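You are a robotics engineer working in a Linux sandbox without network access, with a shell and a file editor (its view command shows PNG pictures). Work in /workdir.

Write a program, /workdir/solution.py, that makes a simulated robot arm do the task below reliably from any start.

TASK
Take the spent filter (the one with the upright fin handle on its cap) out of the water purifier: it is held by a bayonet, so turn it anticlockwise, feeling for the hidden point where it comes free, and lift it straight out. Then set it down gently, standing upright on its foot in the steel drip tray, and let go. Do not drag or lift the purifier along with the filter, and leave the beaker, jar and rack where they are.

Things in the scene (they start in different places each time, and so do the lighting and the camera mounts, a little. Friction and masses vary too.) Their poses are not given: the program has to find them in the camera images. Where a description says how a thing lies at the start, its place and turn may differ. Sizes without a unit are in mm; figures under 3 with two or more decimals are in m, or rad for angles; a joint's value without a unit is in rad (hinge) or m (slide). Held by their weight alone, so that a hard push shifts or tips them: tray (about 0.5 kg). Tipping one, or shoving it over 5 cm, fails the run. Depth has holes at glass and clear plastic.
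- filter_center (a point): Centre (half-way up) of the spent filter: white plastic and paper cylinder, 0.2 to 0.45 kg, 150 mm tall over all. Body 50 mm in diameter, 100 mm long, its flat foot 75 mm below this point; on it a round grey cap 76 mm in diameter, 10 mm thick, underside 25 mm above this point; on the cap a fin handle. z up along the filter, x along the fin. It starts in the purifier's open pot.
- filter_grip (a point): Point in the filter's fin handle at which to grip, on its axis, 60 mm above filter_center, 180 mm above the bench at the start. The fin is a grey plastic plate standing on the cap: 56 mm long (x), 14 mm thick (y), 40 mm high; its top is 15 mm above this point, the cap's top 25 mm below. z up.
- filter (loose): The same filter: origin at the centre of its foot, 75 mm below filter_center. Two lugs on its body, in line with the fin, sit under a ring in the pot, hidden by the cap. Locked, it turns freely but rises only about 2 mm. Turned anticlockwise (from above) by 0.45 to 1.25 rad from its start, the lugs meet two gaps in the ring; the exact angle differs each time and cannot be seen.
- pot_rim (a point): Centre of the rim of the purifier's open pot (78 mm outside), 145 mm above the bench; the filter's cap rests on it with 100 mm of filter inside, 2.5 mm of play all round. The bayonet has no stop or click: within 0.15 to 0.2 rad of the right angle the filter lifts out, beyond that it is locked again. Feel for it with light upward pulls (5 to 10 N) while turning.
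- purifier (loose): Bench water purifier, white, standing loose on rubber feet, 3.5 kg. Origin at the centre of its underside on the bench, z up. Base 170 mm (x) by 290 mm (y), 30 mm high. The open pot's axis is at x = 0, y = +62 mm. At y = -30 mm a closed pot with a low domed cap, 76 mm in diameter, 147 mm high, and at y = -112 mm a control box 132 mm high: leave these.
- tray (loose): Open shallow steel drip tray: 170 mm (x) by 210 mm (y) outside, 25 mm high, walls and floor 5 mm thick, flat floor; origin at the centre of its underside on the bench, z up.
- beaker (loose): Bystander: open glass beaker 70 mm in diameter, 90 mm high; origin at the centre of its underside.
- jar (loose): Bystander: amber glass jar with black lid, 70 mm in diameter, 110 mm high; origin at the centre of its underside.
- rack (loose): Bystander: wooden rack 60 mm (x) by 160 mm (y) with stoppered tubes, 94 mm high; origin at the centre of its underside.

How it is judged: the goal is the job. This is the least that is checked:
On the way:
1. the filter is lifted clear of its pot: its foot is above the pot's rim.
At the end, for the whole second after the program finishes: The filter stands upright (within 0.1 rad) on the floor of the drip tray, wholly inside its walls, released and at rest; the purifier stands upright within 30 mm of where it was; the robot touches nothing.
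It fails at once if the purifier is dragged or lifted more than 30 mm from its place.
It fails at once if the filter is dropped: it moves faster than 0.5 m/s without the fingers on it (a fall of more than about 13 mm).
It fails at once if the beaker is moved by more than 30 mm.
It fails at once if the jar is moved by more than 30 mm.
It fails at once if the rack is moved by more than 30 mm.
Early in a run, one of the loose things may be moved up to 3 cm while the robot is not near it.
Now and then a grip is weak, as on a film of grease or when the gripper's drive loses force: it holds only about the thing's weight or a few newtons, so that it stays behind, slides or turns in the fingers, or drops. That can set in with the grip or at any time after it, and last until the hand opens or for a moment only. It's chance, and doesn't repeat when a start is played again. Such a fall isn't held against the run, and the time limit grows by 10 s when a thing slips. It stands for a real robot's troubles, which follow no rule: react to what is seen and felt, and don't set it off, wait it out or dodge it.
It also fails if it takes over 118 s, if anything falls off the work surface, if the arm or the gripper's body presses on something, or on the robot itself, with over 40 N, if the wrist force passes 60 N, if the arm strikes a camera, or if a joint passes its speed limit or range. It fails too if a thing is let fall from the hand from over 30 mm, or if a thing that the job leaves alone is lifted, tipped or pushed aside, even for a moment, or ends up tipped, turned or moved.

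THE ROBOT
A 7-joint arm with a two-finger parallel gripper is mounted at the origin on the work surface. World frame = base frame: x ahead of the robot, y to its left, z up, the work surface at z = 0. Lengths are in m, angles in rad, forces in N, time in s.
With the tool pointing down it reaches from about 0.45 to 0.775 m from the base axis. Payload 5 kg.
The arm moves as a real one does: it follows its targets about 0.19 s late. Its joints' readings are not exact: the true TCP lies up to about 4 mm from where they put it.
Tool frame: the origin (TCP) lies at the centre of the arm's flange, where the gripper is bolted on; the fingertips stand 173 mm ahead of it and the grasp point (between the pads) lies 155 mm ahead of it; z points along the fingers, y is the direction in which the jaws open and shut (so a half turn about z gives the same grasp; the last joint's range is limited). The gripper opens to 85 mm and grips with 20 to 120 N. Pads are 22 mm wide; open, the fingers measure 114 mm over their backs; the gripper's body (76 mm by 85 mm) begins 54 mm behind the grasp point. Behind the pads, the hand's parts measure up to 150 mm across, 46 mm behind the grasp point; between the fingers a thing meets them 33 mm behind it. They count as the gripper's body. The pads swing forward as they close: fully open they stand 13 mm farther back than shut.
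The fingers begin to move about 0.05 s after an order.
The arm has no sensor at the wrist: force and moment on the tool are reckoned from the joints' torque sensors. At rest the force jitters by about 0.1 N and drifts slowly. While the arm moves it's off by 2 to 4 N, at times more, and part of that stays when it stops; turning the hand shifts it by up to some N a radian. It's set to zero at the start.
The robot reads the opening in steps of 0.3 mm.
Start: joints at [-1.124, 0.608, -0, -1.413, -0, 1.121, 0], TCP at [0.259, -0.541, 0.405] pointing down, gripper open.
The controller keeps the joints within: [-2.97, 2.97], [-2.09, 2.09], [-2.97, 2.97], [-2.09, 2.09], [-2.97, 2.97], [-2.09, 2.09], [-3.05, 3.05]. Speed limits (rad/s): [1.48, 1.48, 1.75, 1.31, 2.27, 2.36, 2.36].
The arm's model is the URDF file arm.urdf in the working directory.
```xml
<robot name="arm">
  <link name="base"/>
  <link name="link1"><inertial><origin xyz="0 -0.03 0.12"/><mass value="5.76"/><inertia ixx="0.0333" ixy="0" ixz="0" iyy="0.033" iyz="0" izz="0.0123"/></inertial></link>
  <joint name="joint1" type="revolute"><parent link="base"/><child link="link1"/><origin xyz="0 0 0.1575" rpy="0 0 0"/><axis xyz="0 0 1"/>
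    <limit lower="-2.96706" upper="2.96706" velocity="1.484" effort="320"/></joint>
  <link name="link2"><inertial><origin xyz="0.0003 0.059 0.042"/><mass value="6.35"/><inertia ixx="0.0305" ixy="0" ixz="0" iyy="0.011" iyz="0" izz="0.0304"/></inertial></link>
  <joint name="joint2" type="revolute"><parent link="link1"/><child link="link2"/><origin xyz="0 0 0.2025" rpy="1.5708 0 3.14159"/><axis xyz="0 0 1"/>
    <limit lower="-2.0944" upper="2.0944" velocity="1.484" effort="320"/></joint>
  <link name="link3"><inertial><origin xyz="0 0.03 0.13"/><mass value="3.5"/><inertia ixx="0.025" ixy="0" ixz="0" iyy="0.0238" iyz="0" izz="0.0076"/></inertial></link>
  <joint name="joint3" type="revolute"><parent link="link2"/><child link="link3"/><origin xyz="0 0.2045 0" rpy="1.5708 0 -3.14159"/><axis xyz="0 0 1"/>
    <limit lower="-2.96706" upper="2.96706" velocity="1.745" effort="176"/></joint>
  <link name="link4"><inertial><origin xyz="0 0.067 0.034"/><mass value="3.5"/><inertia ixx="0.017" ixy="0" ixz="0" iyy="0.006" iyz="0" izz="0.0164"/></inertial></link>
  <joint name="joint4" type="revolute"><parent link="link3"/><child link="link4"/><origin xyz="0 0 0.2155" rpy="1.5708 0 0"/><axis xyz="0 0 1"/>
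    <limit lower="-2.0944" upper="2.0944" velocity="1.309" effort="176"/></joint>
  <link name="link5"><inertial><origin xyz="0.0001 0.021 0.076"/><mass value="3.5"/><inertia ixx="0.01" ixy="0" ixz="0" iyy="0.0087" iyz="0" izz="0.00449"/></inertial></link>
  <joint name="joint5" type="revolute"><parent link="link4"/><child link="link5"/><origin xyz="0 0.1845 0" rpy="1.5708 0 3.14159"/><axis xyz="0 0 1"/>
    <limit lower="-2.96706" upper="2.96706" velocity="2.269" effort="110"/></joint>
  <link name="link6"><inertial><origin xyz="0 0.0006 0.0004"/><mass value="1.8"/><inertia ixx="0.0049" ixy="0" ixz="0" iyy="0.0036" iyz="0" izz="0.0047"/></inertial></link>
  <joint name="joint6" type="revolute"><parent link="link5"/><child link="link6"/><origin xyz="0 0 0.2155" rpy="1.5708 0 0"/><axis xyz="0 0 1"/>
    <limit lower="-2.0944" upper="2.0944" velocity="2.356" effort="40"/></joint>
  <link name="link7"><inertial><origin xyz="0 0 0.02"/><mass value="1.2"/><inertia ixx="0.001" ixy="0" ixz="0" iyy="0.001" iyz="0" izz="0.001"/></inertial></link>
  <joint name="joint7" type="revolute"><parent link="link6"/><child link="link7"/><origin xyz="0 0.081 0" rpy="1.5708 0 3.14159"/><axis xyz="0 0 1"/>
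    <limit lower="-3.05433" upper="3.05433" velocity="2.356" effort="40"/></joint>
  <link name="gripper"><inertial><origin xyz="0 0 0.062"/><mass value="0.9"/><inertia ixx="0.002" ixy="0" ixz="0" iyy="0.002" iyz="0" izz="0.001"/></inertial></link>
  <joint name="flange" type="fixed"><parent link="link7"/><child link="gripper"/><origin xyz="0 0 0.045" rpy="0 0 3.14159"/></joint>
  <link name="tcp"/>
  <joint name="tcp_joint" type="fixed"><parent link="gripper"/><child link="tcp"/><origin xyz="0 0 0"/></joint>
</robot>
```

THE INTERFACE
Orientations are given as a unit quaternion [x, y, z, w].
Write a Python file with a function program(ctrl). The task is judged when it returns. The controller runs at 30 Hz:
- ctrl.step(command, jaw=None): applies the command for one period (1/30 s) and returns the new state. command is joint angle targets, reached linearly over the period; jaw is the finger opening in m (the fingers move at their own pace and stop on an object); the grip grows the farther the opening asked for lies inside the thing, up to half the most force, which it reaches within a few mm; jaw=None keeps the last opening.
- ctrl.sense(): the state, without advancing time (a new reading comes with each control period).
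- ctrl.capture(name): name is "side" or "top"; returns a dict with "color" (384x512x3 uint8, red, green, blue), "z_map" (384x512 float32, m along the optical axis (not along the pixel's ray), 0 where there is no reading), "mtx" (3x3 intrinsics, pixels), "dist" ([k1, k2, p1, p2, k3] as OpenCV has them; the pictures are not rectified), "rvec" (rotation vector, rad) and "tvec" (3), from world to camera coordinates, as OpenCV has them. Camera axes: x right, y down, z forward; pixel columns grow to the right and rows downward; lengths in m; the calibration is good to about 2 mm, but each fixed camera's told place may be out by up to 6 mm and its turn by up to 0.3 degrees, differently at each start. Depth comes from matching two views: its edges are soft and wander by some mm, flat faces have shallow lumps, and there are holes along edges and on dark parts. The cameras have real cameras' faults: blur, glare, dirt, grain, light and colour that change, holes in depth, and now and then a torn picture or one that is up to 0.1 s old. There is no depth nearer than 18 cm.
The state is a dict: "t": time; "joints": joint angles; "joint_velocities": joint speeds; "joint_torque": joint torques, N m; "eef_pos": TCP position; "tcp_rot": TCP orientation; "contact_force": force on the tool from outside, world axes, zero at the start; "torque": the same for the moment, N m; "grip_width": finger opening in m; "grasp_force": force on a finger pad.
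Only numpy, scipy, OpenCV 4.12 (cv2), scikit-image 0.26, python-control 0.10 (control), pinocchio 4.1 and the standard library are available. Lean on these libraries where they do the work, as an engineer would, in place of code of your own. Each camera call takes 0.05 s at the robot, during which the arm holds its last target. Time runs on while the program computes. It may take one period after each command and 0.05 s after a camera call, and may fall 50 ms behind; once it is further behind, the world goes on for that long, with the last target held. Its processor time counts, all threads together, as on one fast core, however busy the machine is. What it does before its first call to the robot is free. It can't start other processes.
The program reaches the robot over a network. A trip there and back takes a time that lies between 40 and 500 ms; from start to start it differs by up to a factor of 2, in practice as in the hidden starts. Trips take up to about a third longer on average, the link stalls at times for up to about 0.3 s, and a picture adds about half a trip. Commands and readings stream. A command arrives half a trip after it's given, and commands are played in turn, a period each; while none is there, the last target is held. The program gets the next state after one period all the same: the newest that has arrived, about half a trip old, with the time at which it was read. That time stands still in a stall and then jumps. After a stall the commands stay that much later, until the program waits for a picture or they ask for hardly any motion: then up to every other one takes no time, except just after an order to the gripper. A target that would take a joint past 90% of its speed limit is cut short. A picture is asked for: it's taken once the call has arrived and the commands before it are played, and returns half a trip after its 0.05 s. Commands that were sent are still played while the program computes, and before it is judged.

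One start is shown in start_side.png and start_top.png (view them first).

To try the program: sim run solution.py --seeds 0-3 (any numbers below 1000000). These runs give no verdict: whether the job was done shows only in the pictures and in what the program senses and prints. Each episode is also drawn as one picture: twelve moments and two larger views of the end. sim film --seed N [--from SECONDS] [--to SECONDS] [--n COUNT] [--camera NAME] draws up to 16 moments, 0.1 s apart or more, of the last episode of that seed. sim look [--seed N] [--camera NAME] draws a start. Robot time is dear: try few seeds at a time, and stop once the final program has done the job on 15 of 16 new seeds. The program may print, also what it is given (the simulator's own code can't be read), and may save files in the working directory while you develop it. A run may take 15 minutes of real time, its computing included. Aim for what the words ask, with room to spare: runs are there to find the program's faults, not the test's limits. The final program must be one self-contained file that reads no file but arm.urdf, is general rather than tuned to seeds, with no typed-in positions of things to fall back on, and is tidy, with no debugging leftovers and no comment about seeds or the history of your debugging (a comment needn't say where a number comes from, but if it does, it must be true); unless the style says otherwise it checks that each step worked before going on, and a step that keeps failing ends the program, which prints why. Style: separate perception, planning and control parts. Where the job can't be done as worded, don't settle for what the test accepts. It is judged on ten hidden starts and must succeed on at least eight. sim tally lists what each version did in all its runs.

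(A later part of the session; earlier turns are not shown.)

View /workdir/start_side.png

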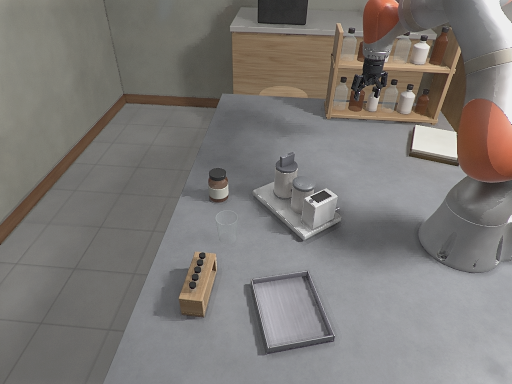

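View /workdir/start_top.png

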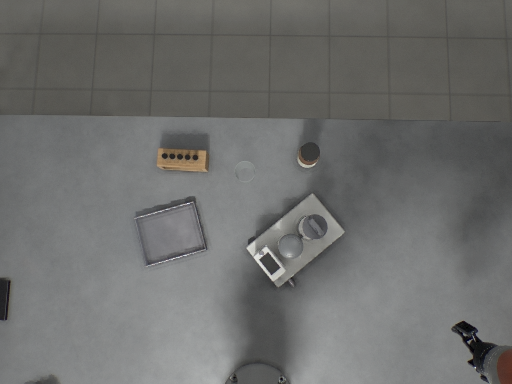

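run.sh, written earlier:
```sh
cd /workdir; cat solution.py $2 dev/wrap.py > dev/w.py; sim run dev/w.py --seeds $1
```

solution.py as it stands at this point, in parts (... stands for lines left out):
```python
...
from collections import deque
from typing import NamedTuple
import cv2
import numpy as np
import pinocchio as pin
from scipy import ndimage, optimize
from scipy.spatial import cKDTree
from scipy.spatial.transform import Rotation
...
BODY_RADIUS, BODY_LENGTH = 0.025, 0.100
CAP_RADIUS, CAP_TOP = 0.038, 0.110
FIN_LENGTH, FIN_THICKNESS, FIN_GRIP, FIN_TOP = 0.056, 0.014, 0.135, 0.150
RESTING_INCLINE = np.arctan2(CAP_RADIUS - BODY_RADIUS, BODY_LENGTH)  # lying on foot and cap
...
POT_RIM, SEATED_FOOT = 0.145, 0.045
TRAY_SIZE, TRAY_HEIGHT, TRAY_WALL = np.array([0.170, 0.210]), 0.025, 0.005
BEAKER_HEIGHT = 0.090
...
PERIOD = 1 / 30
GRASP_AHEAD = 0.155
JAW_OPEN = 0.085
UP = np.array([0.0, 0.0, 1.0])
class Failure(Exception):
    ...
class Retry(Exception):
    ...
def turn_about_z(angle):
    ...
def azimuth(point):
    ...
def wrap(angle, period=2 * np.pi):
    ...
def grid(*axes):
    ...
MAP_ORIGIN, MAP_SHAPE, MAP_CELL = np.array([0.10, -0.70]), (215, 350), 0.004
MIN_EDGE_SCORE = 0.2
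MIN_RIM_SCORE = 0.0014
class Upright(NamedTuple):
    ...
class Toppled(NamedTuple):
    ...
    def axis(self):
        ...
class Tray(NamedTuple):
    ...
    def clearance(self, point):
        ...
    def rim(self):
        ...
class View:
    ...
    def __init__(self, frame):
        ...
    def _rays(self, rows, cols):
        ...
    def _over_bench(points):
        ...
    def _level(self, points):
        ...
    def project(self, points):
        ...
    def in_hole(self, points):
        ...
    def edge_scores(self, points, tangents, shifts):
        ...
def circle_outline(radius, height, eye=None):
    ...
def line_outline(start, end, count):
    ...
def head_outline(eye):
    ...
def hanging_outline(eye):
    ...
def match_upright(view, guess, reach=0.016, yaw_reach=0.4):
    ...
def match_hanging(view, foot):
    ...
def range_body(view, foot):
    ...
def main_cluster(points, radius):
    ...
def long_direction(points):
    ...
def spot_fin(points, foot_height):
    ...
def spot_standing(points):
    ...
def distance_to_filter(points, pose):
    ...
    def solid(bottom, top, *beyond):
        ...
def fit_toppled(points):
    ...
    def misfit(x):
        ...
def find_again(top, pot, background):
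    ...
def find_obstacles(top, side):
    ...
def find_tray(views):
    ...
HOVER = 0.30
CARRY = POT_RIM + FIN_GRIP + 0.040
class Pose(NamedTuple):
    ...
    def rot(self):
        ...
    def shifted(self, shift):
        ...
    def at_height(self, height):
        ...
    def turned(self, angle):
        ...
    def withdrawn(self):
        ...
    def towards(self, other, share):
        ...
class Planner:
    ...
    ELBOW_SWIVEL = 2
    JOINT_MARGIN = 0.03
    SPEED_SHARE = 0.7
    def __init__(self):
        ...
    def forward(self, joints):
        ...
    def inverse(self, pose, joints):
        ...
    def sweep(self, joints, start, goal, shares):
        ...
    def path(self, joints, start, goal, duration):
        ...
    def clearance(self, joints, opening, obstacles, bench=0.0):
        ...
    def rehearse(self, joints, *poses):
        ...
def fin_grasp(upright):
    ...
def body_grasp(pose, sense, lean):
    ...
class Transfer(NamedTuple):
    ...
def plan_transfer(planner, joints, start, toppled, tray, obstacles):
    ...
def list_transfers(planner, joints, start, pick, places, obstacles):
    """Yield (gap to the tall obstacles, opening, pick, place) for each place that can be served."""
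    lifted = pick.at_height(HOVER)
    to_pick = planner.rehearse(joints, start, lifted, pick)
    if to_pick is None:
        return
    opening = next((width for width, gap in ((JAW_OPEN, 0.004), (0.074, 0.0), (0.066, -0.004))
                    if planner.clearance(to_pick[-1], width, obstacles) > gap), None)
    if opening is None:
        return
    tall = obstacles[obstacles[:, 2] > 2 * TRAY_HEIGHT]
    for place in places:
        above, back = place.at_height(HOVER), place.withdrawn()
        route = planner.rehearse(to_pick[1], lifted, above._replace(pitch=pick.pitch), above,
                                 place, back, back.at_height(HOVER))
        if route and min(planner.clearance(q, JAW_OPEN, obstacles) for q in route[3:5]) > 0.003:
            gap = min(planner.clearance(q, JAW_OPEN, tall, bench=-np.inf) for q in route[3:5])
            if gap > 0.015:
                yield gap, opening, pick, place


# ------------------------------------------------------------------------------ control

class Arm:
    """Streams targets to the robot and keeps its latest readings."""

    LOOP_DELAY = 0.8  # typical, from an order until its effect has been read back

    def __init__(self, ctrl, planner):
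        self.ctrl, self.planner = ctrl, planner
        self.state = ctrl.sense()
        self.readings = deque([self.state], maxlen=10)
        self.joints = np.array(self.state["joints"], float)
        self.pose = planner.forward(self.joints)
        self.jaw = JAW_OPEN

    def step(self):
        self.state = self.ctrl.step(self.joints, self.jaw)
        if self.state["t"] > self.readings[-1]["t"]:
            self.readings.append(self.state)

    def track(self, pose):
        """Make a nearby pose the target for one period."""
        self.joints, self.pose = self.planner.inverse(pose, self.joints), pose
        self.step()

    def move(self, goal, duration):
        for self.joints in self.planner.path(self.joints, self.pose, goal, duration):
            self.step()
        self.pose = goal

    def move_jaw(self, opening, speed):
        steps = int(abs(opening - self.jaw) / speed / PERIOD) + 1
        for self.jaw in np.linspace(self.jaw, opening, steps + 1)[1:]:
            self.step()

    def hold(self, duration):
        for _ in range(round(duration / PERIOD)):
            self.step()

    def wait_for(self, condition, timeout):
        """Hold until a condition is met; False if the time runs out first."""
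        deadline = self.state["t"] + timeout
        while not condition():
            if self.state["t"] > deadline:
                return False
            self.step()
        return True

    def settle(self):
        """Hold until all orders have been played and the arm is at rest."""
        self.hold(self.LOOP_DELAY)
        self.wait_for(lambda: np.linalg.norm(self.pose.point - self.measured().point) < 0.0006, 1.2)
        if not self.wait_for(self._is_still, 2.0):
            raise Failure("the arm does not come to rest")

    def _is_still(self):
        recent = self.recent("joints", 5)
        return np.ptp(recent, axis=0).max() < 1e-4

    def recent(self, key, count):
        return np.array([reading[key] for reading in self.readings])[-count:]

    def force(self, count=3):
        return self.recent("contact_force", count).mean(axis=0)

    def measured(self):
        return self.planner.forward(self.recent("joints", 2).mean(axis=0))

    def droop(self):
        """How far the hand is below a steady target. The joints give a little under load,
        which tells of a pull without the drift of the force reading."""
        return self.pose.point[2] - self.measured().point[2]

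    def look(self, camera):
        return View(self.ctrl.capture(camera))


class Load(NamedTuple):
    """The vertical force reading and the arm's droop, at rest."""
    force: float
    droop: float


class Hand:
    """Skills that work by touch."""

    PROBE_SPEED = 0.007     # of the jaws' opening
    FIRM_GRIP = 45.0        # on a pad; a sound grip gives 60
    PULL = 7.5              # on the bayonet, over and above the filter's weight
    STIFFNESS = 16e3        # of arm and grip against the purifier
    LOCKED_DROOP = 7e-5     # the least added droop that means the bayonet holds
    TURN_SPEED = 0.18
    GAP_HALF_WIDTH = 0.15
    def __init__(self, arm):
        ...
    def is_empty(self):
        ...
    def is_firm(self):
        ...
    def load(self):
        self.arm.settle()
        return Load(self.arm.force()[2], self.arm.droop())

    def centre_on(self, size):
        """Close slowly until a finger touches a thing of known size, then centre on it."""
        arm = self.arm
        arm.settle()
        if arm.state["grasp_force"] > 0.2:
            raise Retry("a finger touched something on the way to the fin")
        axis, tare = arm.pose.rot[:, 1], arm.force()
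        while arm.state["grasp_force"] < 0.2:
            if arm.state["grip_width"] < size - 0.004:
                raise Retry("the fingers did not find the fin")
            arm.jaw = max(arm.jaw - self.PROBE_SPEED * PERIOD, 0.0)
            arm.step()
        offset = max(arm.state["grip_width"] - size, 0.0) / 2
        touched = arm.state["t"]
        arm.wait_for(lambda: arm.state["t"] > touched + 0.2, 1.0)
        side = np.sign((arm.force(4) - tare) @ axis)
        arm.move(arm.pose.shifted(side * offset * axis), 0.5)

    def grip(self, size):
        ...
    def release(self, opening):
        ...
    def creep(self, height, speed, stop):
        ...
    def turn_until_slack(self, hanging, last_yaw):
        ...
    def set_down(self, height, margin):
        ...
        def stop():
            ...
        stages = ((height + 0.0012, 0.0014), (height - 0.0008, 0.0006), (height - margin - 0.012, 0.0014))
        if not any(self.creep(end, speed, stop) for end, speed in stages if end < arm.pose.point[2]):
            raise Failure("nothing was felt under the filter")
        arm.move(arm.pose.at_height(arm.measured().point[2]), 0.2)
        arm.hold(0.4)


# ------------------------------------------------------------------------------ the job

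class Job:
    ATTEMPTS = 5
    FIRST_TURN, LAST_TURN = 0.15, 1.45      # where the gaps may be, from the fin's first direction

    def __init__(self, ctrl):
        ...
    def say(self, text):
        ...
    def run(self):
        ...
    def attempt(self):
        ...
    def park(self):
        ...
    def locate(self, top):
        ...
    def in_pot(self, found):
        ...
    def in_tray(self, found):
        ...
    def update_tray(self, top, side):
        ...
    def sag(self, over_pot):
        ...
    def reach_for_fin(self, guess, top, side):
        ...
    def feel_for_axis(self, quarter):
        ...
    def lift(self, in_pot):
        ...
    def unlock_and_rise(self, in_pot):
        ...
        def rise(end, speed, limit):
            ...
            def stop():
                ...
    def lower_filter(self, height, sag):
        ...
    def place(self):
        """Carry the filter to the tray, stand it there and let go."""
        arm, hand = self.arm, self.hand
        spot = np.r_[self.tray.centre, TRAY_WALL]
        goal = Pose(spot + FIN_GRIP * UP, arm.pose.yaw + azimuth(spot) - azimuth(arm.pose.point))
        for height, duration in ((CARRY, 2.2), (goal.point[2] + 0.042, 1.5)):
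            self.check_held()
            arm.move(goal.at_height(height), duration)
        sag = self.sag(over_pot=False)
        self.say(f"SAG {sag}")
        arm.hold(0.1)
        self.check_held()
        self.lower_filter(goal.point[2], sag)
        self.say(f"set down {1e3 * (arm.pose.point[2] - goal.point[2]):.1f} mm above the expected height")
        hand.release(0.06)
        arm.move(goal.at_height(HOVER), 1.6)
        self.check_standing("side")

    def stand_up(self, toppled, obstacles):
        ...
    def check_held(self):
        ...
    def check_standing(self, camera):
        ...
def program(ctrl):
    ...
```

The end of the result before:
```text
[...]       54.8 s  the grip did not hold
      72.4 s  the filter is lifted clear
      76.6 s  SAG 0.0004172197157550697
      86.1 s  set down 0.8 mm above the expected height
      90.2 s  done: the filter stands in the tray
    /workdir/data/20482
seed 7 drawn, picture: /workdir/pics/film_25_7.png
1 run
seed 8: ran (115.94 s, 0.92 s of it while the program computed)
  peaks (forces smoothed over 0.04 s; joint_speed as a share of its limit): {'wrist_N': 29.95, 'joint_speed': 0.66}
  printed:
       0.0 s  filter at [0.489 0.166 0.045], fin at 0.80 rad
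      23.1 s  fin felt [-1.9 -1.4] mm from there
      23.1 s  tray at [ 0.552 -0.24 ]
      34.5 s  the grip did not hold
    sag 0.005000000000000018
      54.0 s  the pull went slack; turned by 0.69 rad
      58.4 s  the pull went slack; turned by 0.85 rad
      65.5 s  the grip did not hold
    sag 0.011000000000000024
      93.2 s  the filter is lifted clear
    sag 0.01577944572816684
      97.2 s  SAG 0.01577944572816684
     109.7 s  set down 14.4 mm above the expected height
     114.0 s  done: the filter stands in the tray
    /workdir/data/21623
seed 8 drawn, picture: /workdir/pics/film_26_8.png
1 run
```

```bash
cd /workdir; python dev/plot.py data/20482.log dev/p0.png 50 90 138 190; python dev/plot.py data/21623.log dev/p1.png 24 95 176 210
```

View /workdir/dev/p0.png

View /workdir/dev/p1.png

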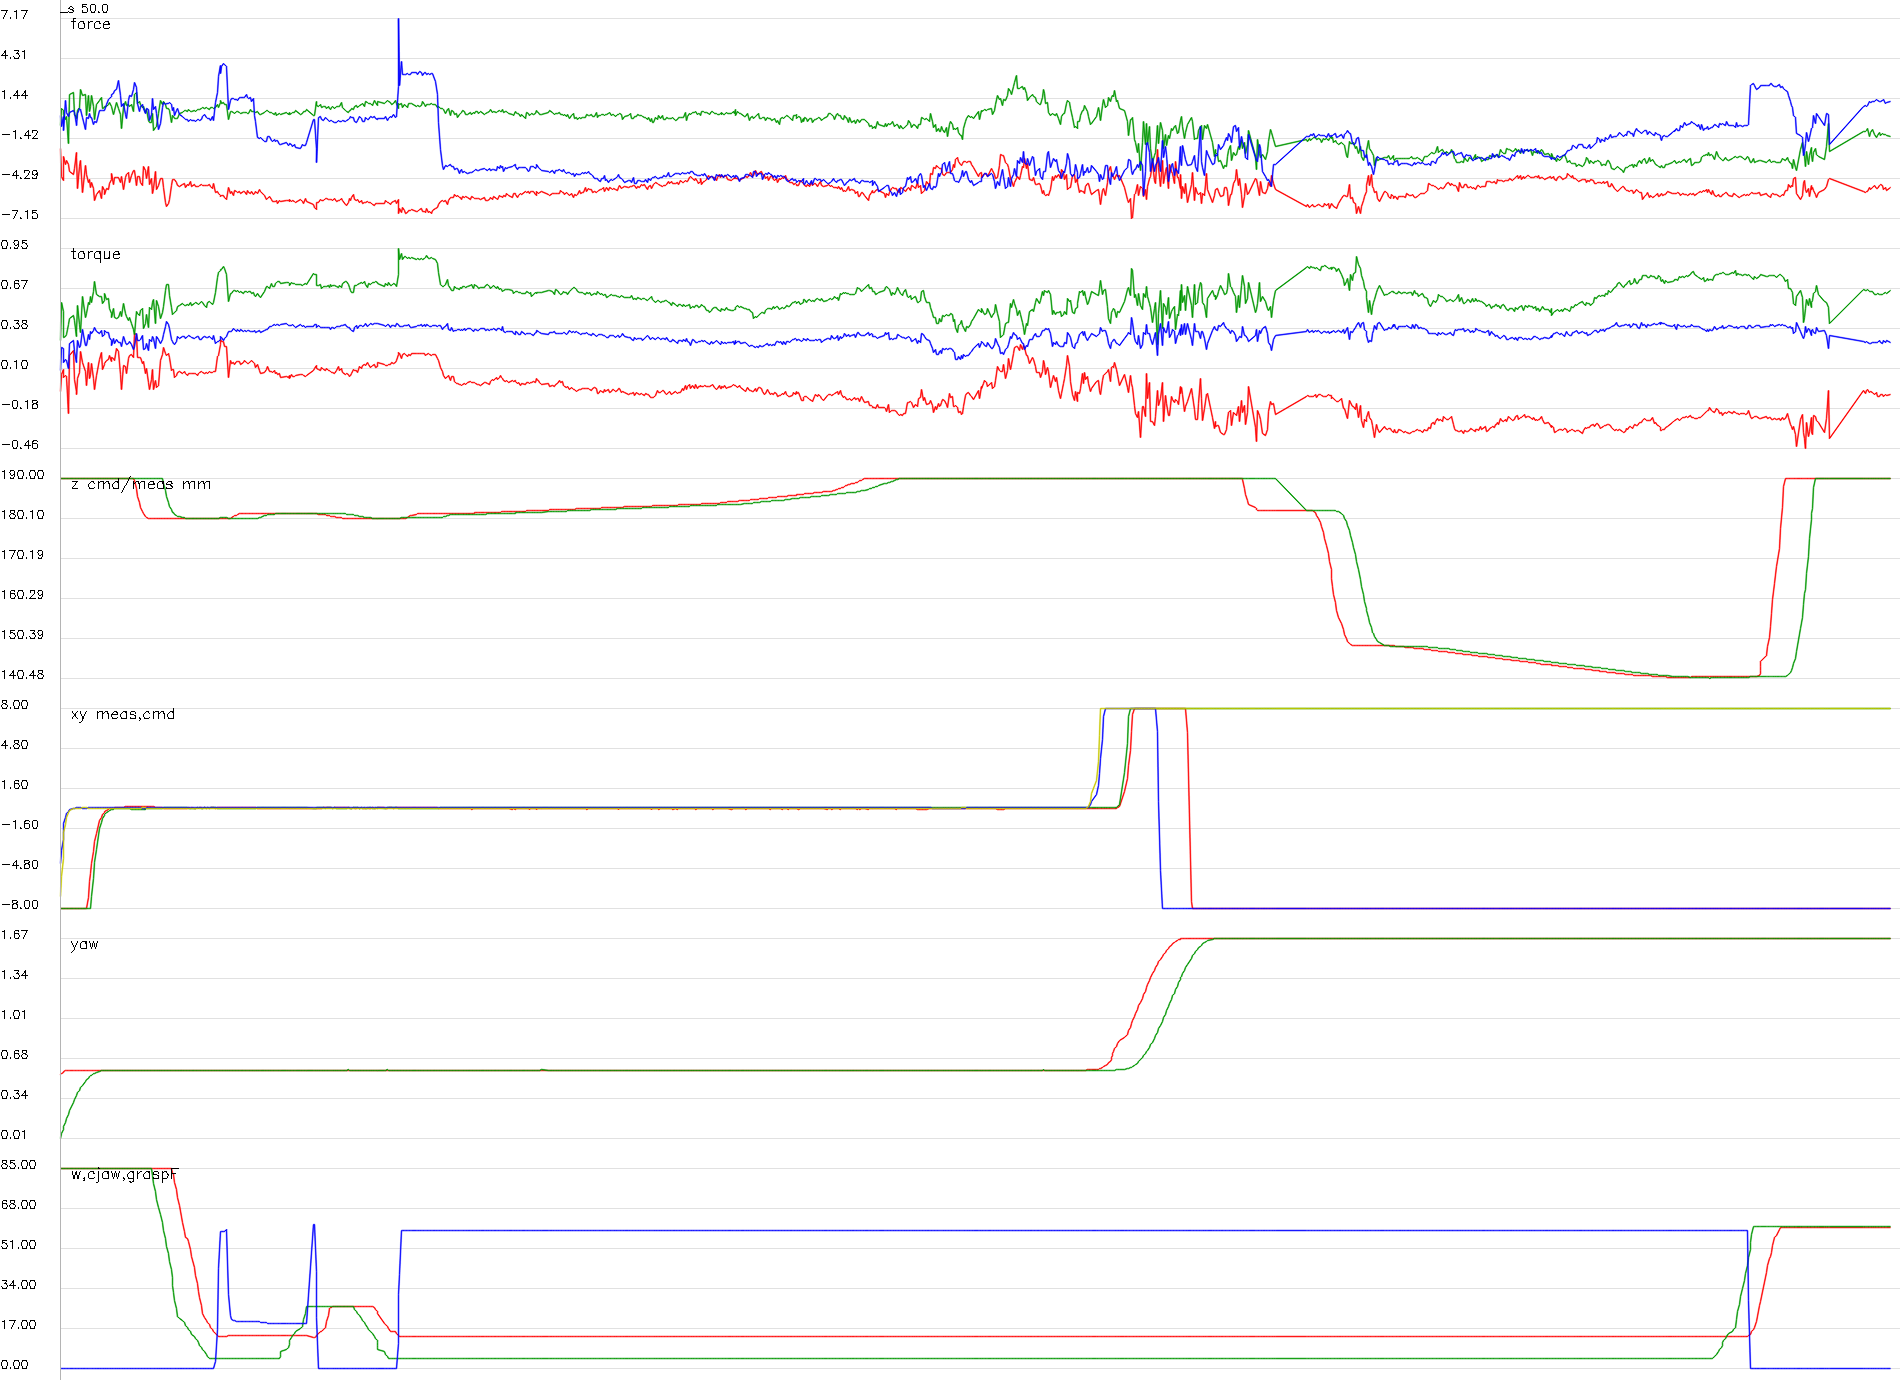

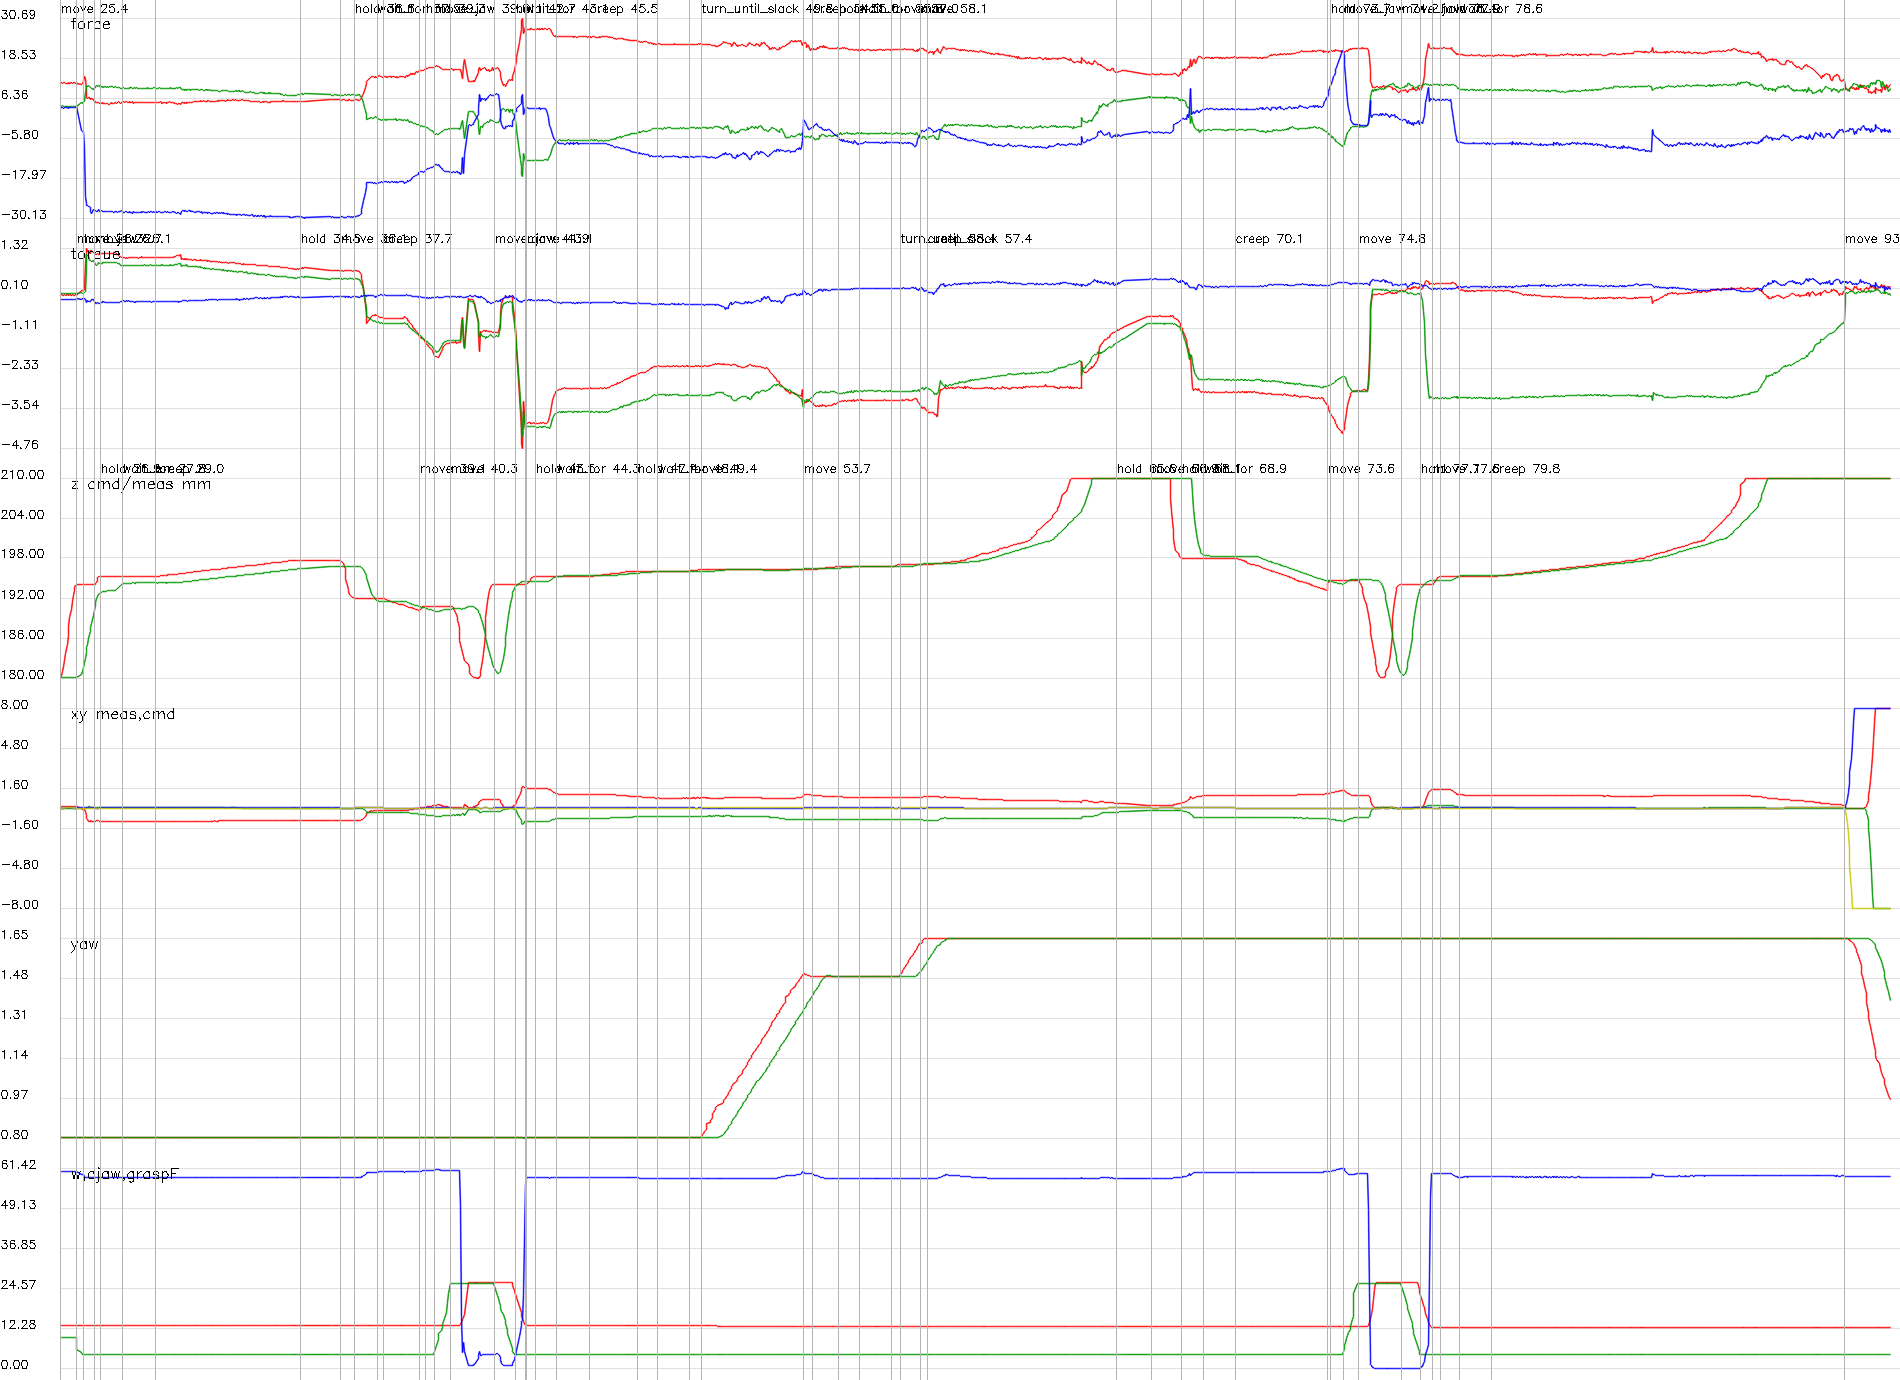

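```bash
cd /workdir; cat dev/edlib.py - > dev/edit6.py <<'E'
rep("maxlen=10)","maxlen=18)")
rep('''    def measured(self):''','''    def force_jump(self):
        """The change of the vertical force over about half a second, which leaves out its drift."""
        vertical = self.recent("contact_force", self.readings.maxlen)[:, 2]
        return vertical[-3:].mean() - vertical[:4].mean()

    def measured(self):''')
between('''        arm.settle()
        tare = arm.force()[2]

        def stop():
            return arm.force()[2] - tare''','# ------------------------------------------------------------------------------ the job','''        hanging = self.load()
        stages = ((height + 0.0012, 0.0014), (height - 0.0008, 0.0006), (height - margin - 0.012, 0.0014))
        tare = hanging.force

        def stop():
            return arm.force_jump() > 2.5 or arm.force()[2] - tare > 5.0 or self.is_empty()

        for _ in range(4):
            if not any(self.creep(end, speed, stop) for end, speed in stages if end < arm.pose.point[2]):
                break
            if self.is_empty():
                raise Retry("the filter fell from the fingers")
            arm.move(arm.pose.at_height(arm.measured().point[2] - 0.00015), 0.2)
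            load = self.load()
            if hanging.droop - load.droop > self.LANDED_DROOP:
                return
            tare = load.force
        raise Failure("nothing was felt under the filter")


''')
rep('''    TURN_SPEED = 0.18''','''    LANDED_DROOP = 3e-5     # the least loss of droop that means the filter is supported
    TURN_SPEED = 0.18''')
rep('''        self.say(f"SAG {sag}")
''','''        self.say("over the tray, " + ("slide not seen" if sag is None else f"slid by {1e3 * sag:.0f} mm"))
''')
open('solution.py','w').write(s)
E
python dev/edit6.py; sh dev/run.sh 100-103
```

```text
seed 100: ran (67.45 s, 1.09 s of it while the program computed)
  peaks (forces smoothed over 0.04 s; joint_speed as a share of its limit): {'wrist_N': 10.17, 'joint_speed': 0.66}
  printed:
       0.0 s  filter at [0.649 0.098 0.045], fin at 1.20 rad
      21.1 s  fin felt [-1.5 -2.4] mm from there
      21.1 s  tray at [ 0.624 -0.316]
      25.1 s  the grip did not hold
      38.1 s  the pull went slack; turned by 0.80 rad
      47.6 s  the filter is lifted clear
      51.6 s  over the tray, slid by -1 mm
      61.7 s  set down 0.1 mm above the expected height
      65.8 s  done: the filter stands in the tray
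    /workdir/data/22758
seed 101: ran (60.64 s, 1.07 s of it while the program computed)
  peaks (forces smoothed over 0.04 s; joint_speed as a share of its limit): {'wrist_N': 14.86, 'joint_speed': 0.66}
  printed:
       0.0 s  filter at [ 0.455 -0.233  0.045], fin at 2.95 rad
      21.6 s  fin felt [-0.   1.1] mm from there
      21.6 s  tray at [0.612 0.172]
      32.2 s  the pull went slack; turned by 0.45 rad
      41.6 s  the filter is lifted clear
      45.8 s  over the tray, slid by -2 mm
      55.0 s  set down 0.2 mm above the expected height
      58.9 s  done: the filter stands in the tray
    /workdir/data/22756
seed 102: ran (66.29 s, 1.11 s of it while the program computed)
  peaks (forces smoothed over 0.04 s; joint_speed as a share of its limit): {'wrist_N': 12.59, 'joint_speed': 0.66}
  printed:
       0.0 s  filter at [0.503 0.171 0.045], fin at 2.93 rad
      21.7 s  fin felt [-2.8 -2.5] mm from there
      21.7 s  tray at [ 0.488 -0.152]
      34.6 s  the pull went slack; turned by 0.69 rad
      44.1 s  the filter is lifted clear
      48.3 s  over the tray, slid by 1 mm
      60.3 s  set down 0.1 mm above the expected height
      64.5 s  done: the filter stands in the tray
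    /workdir/data/22760
seed 103: ran (71.43 s, 1.23 s of it while the program computed)
  peaks (forces smoothed over 0.04 s; joint_speed as a share of its limit): {'wrist_N': 10.69, 'joint_speed': 0.66}
  printed:
       0.0 s  filter at [ 0.656 -0.271  0.045], fin at 1.85 rad
      21.4 s  fin felt [ 0.5 -5.7] mm from there
      21.4 s  tray at [0.504 0.216]
      25.8 s  the grip did not hold
      40.6 s  the pull went slack; turned by 1.05 rad
      50.1 s  the filter is lifted clear
      54.1 s  over the tray, slid by -0 mm
      65.3 s  set down -0.0 mm above the expected height
      69.7 s  done: the filter stands in the tray
    /workdir/data/22759
seed 100 drawn, picture: /workdir/pics/film_30_100.png
seed 101 drawn, picture: /workdir/pics/film_30_101.png
seed 102 drawn, picture: /workdir/pics/film_30_102.png
seed 103 drawn, picture: /workdir/pics/film_30_103.png
4 run
```

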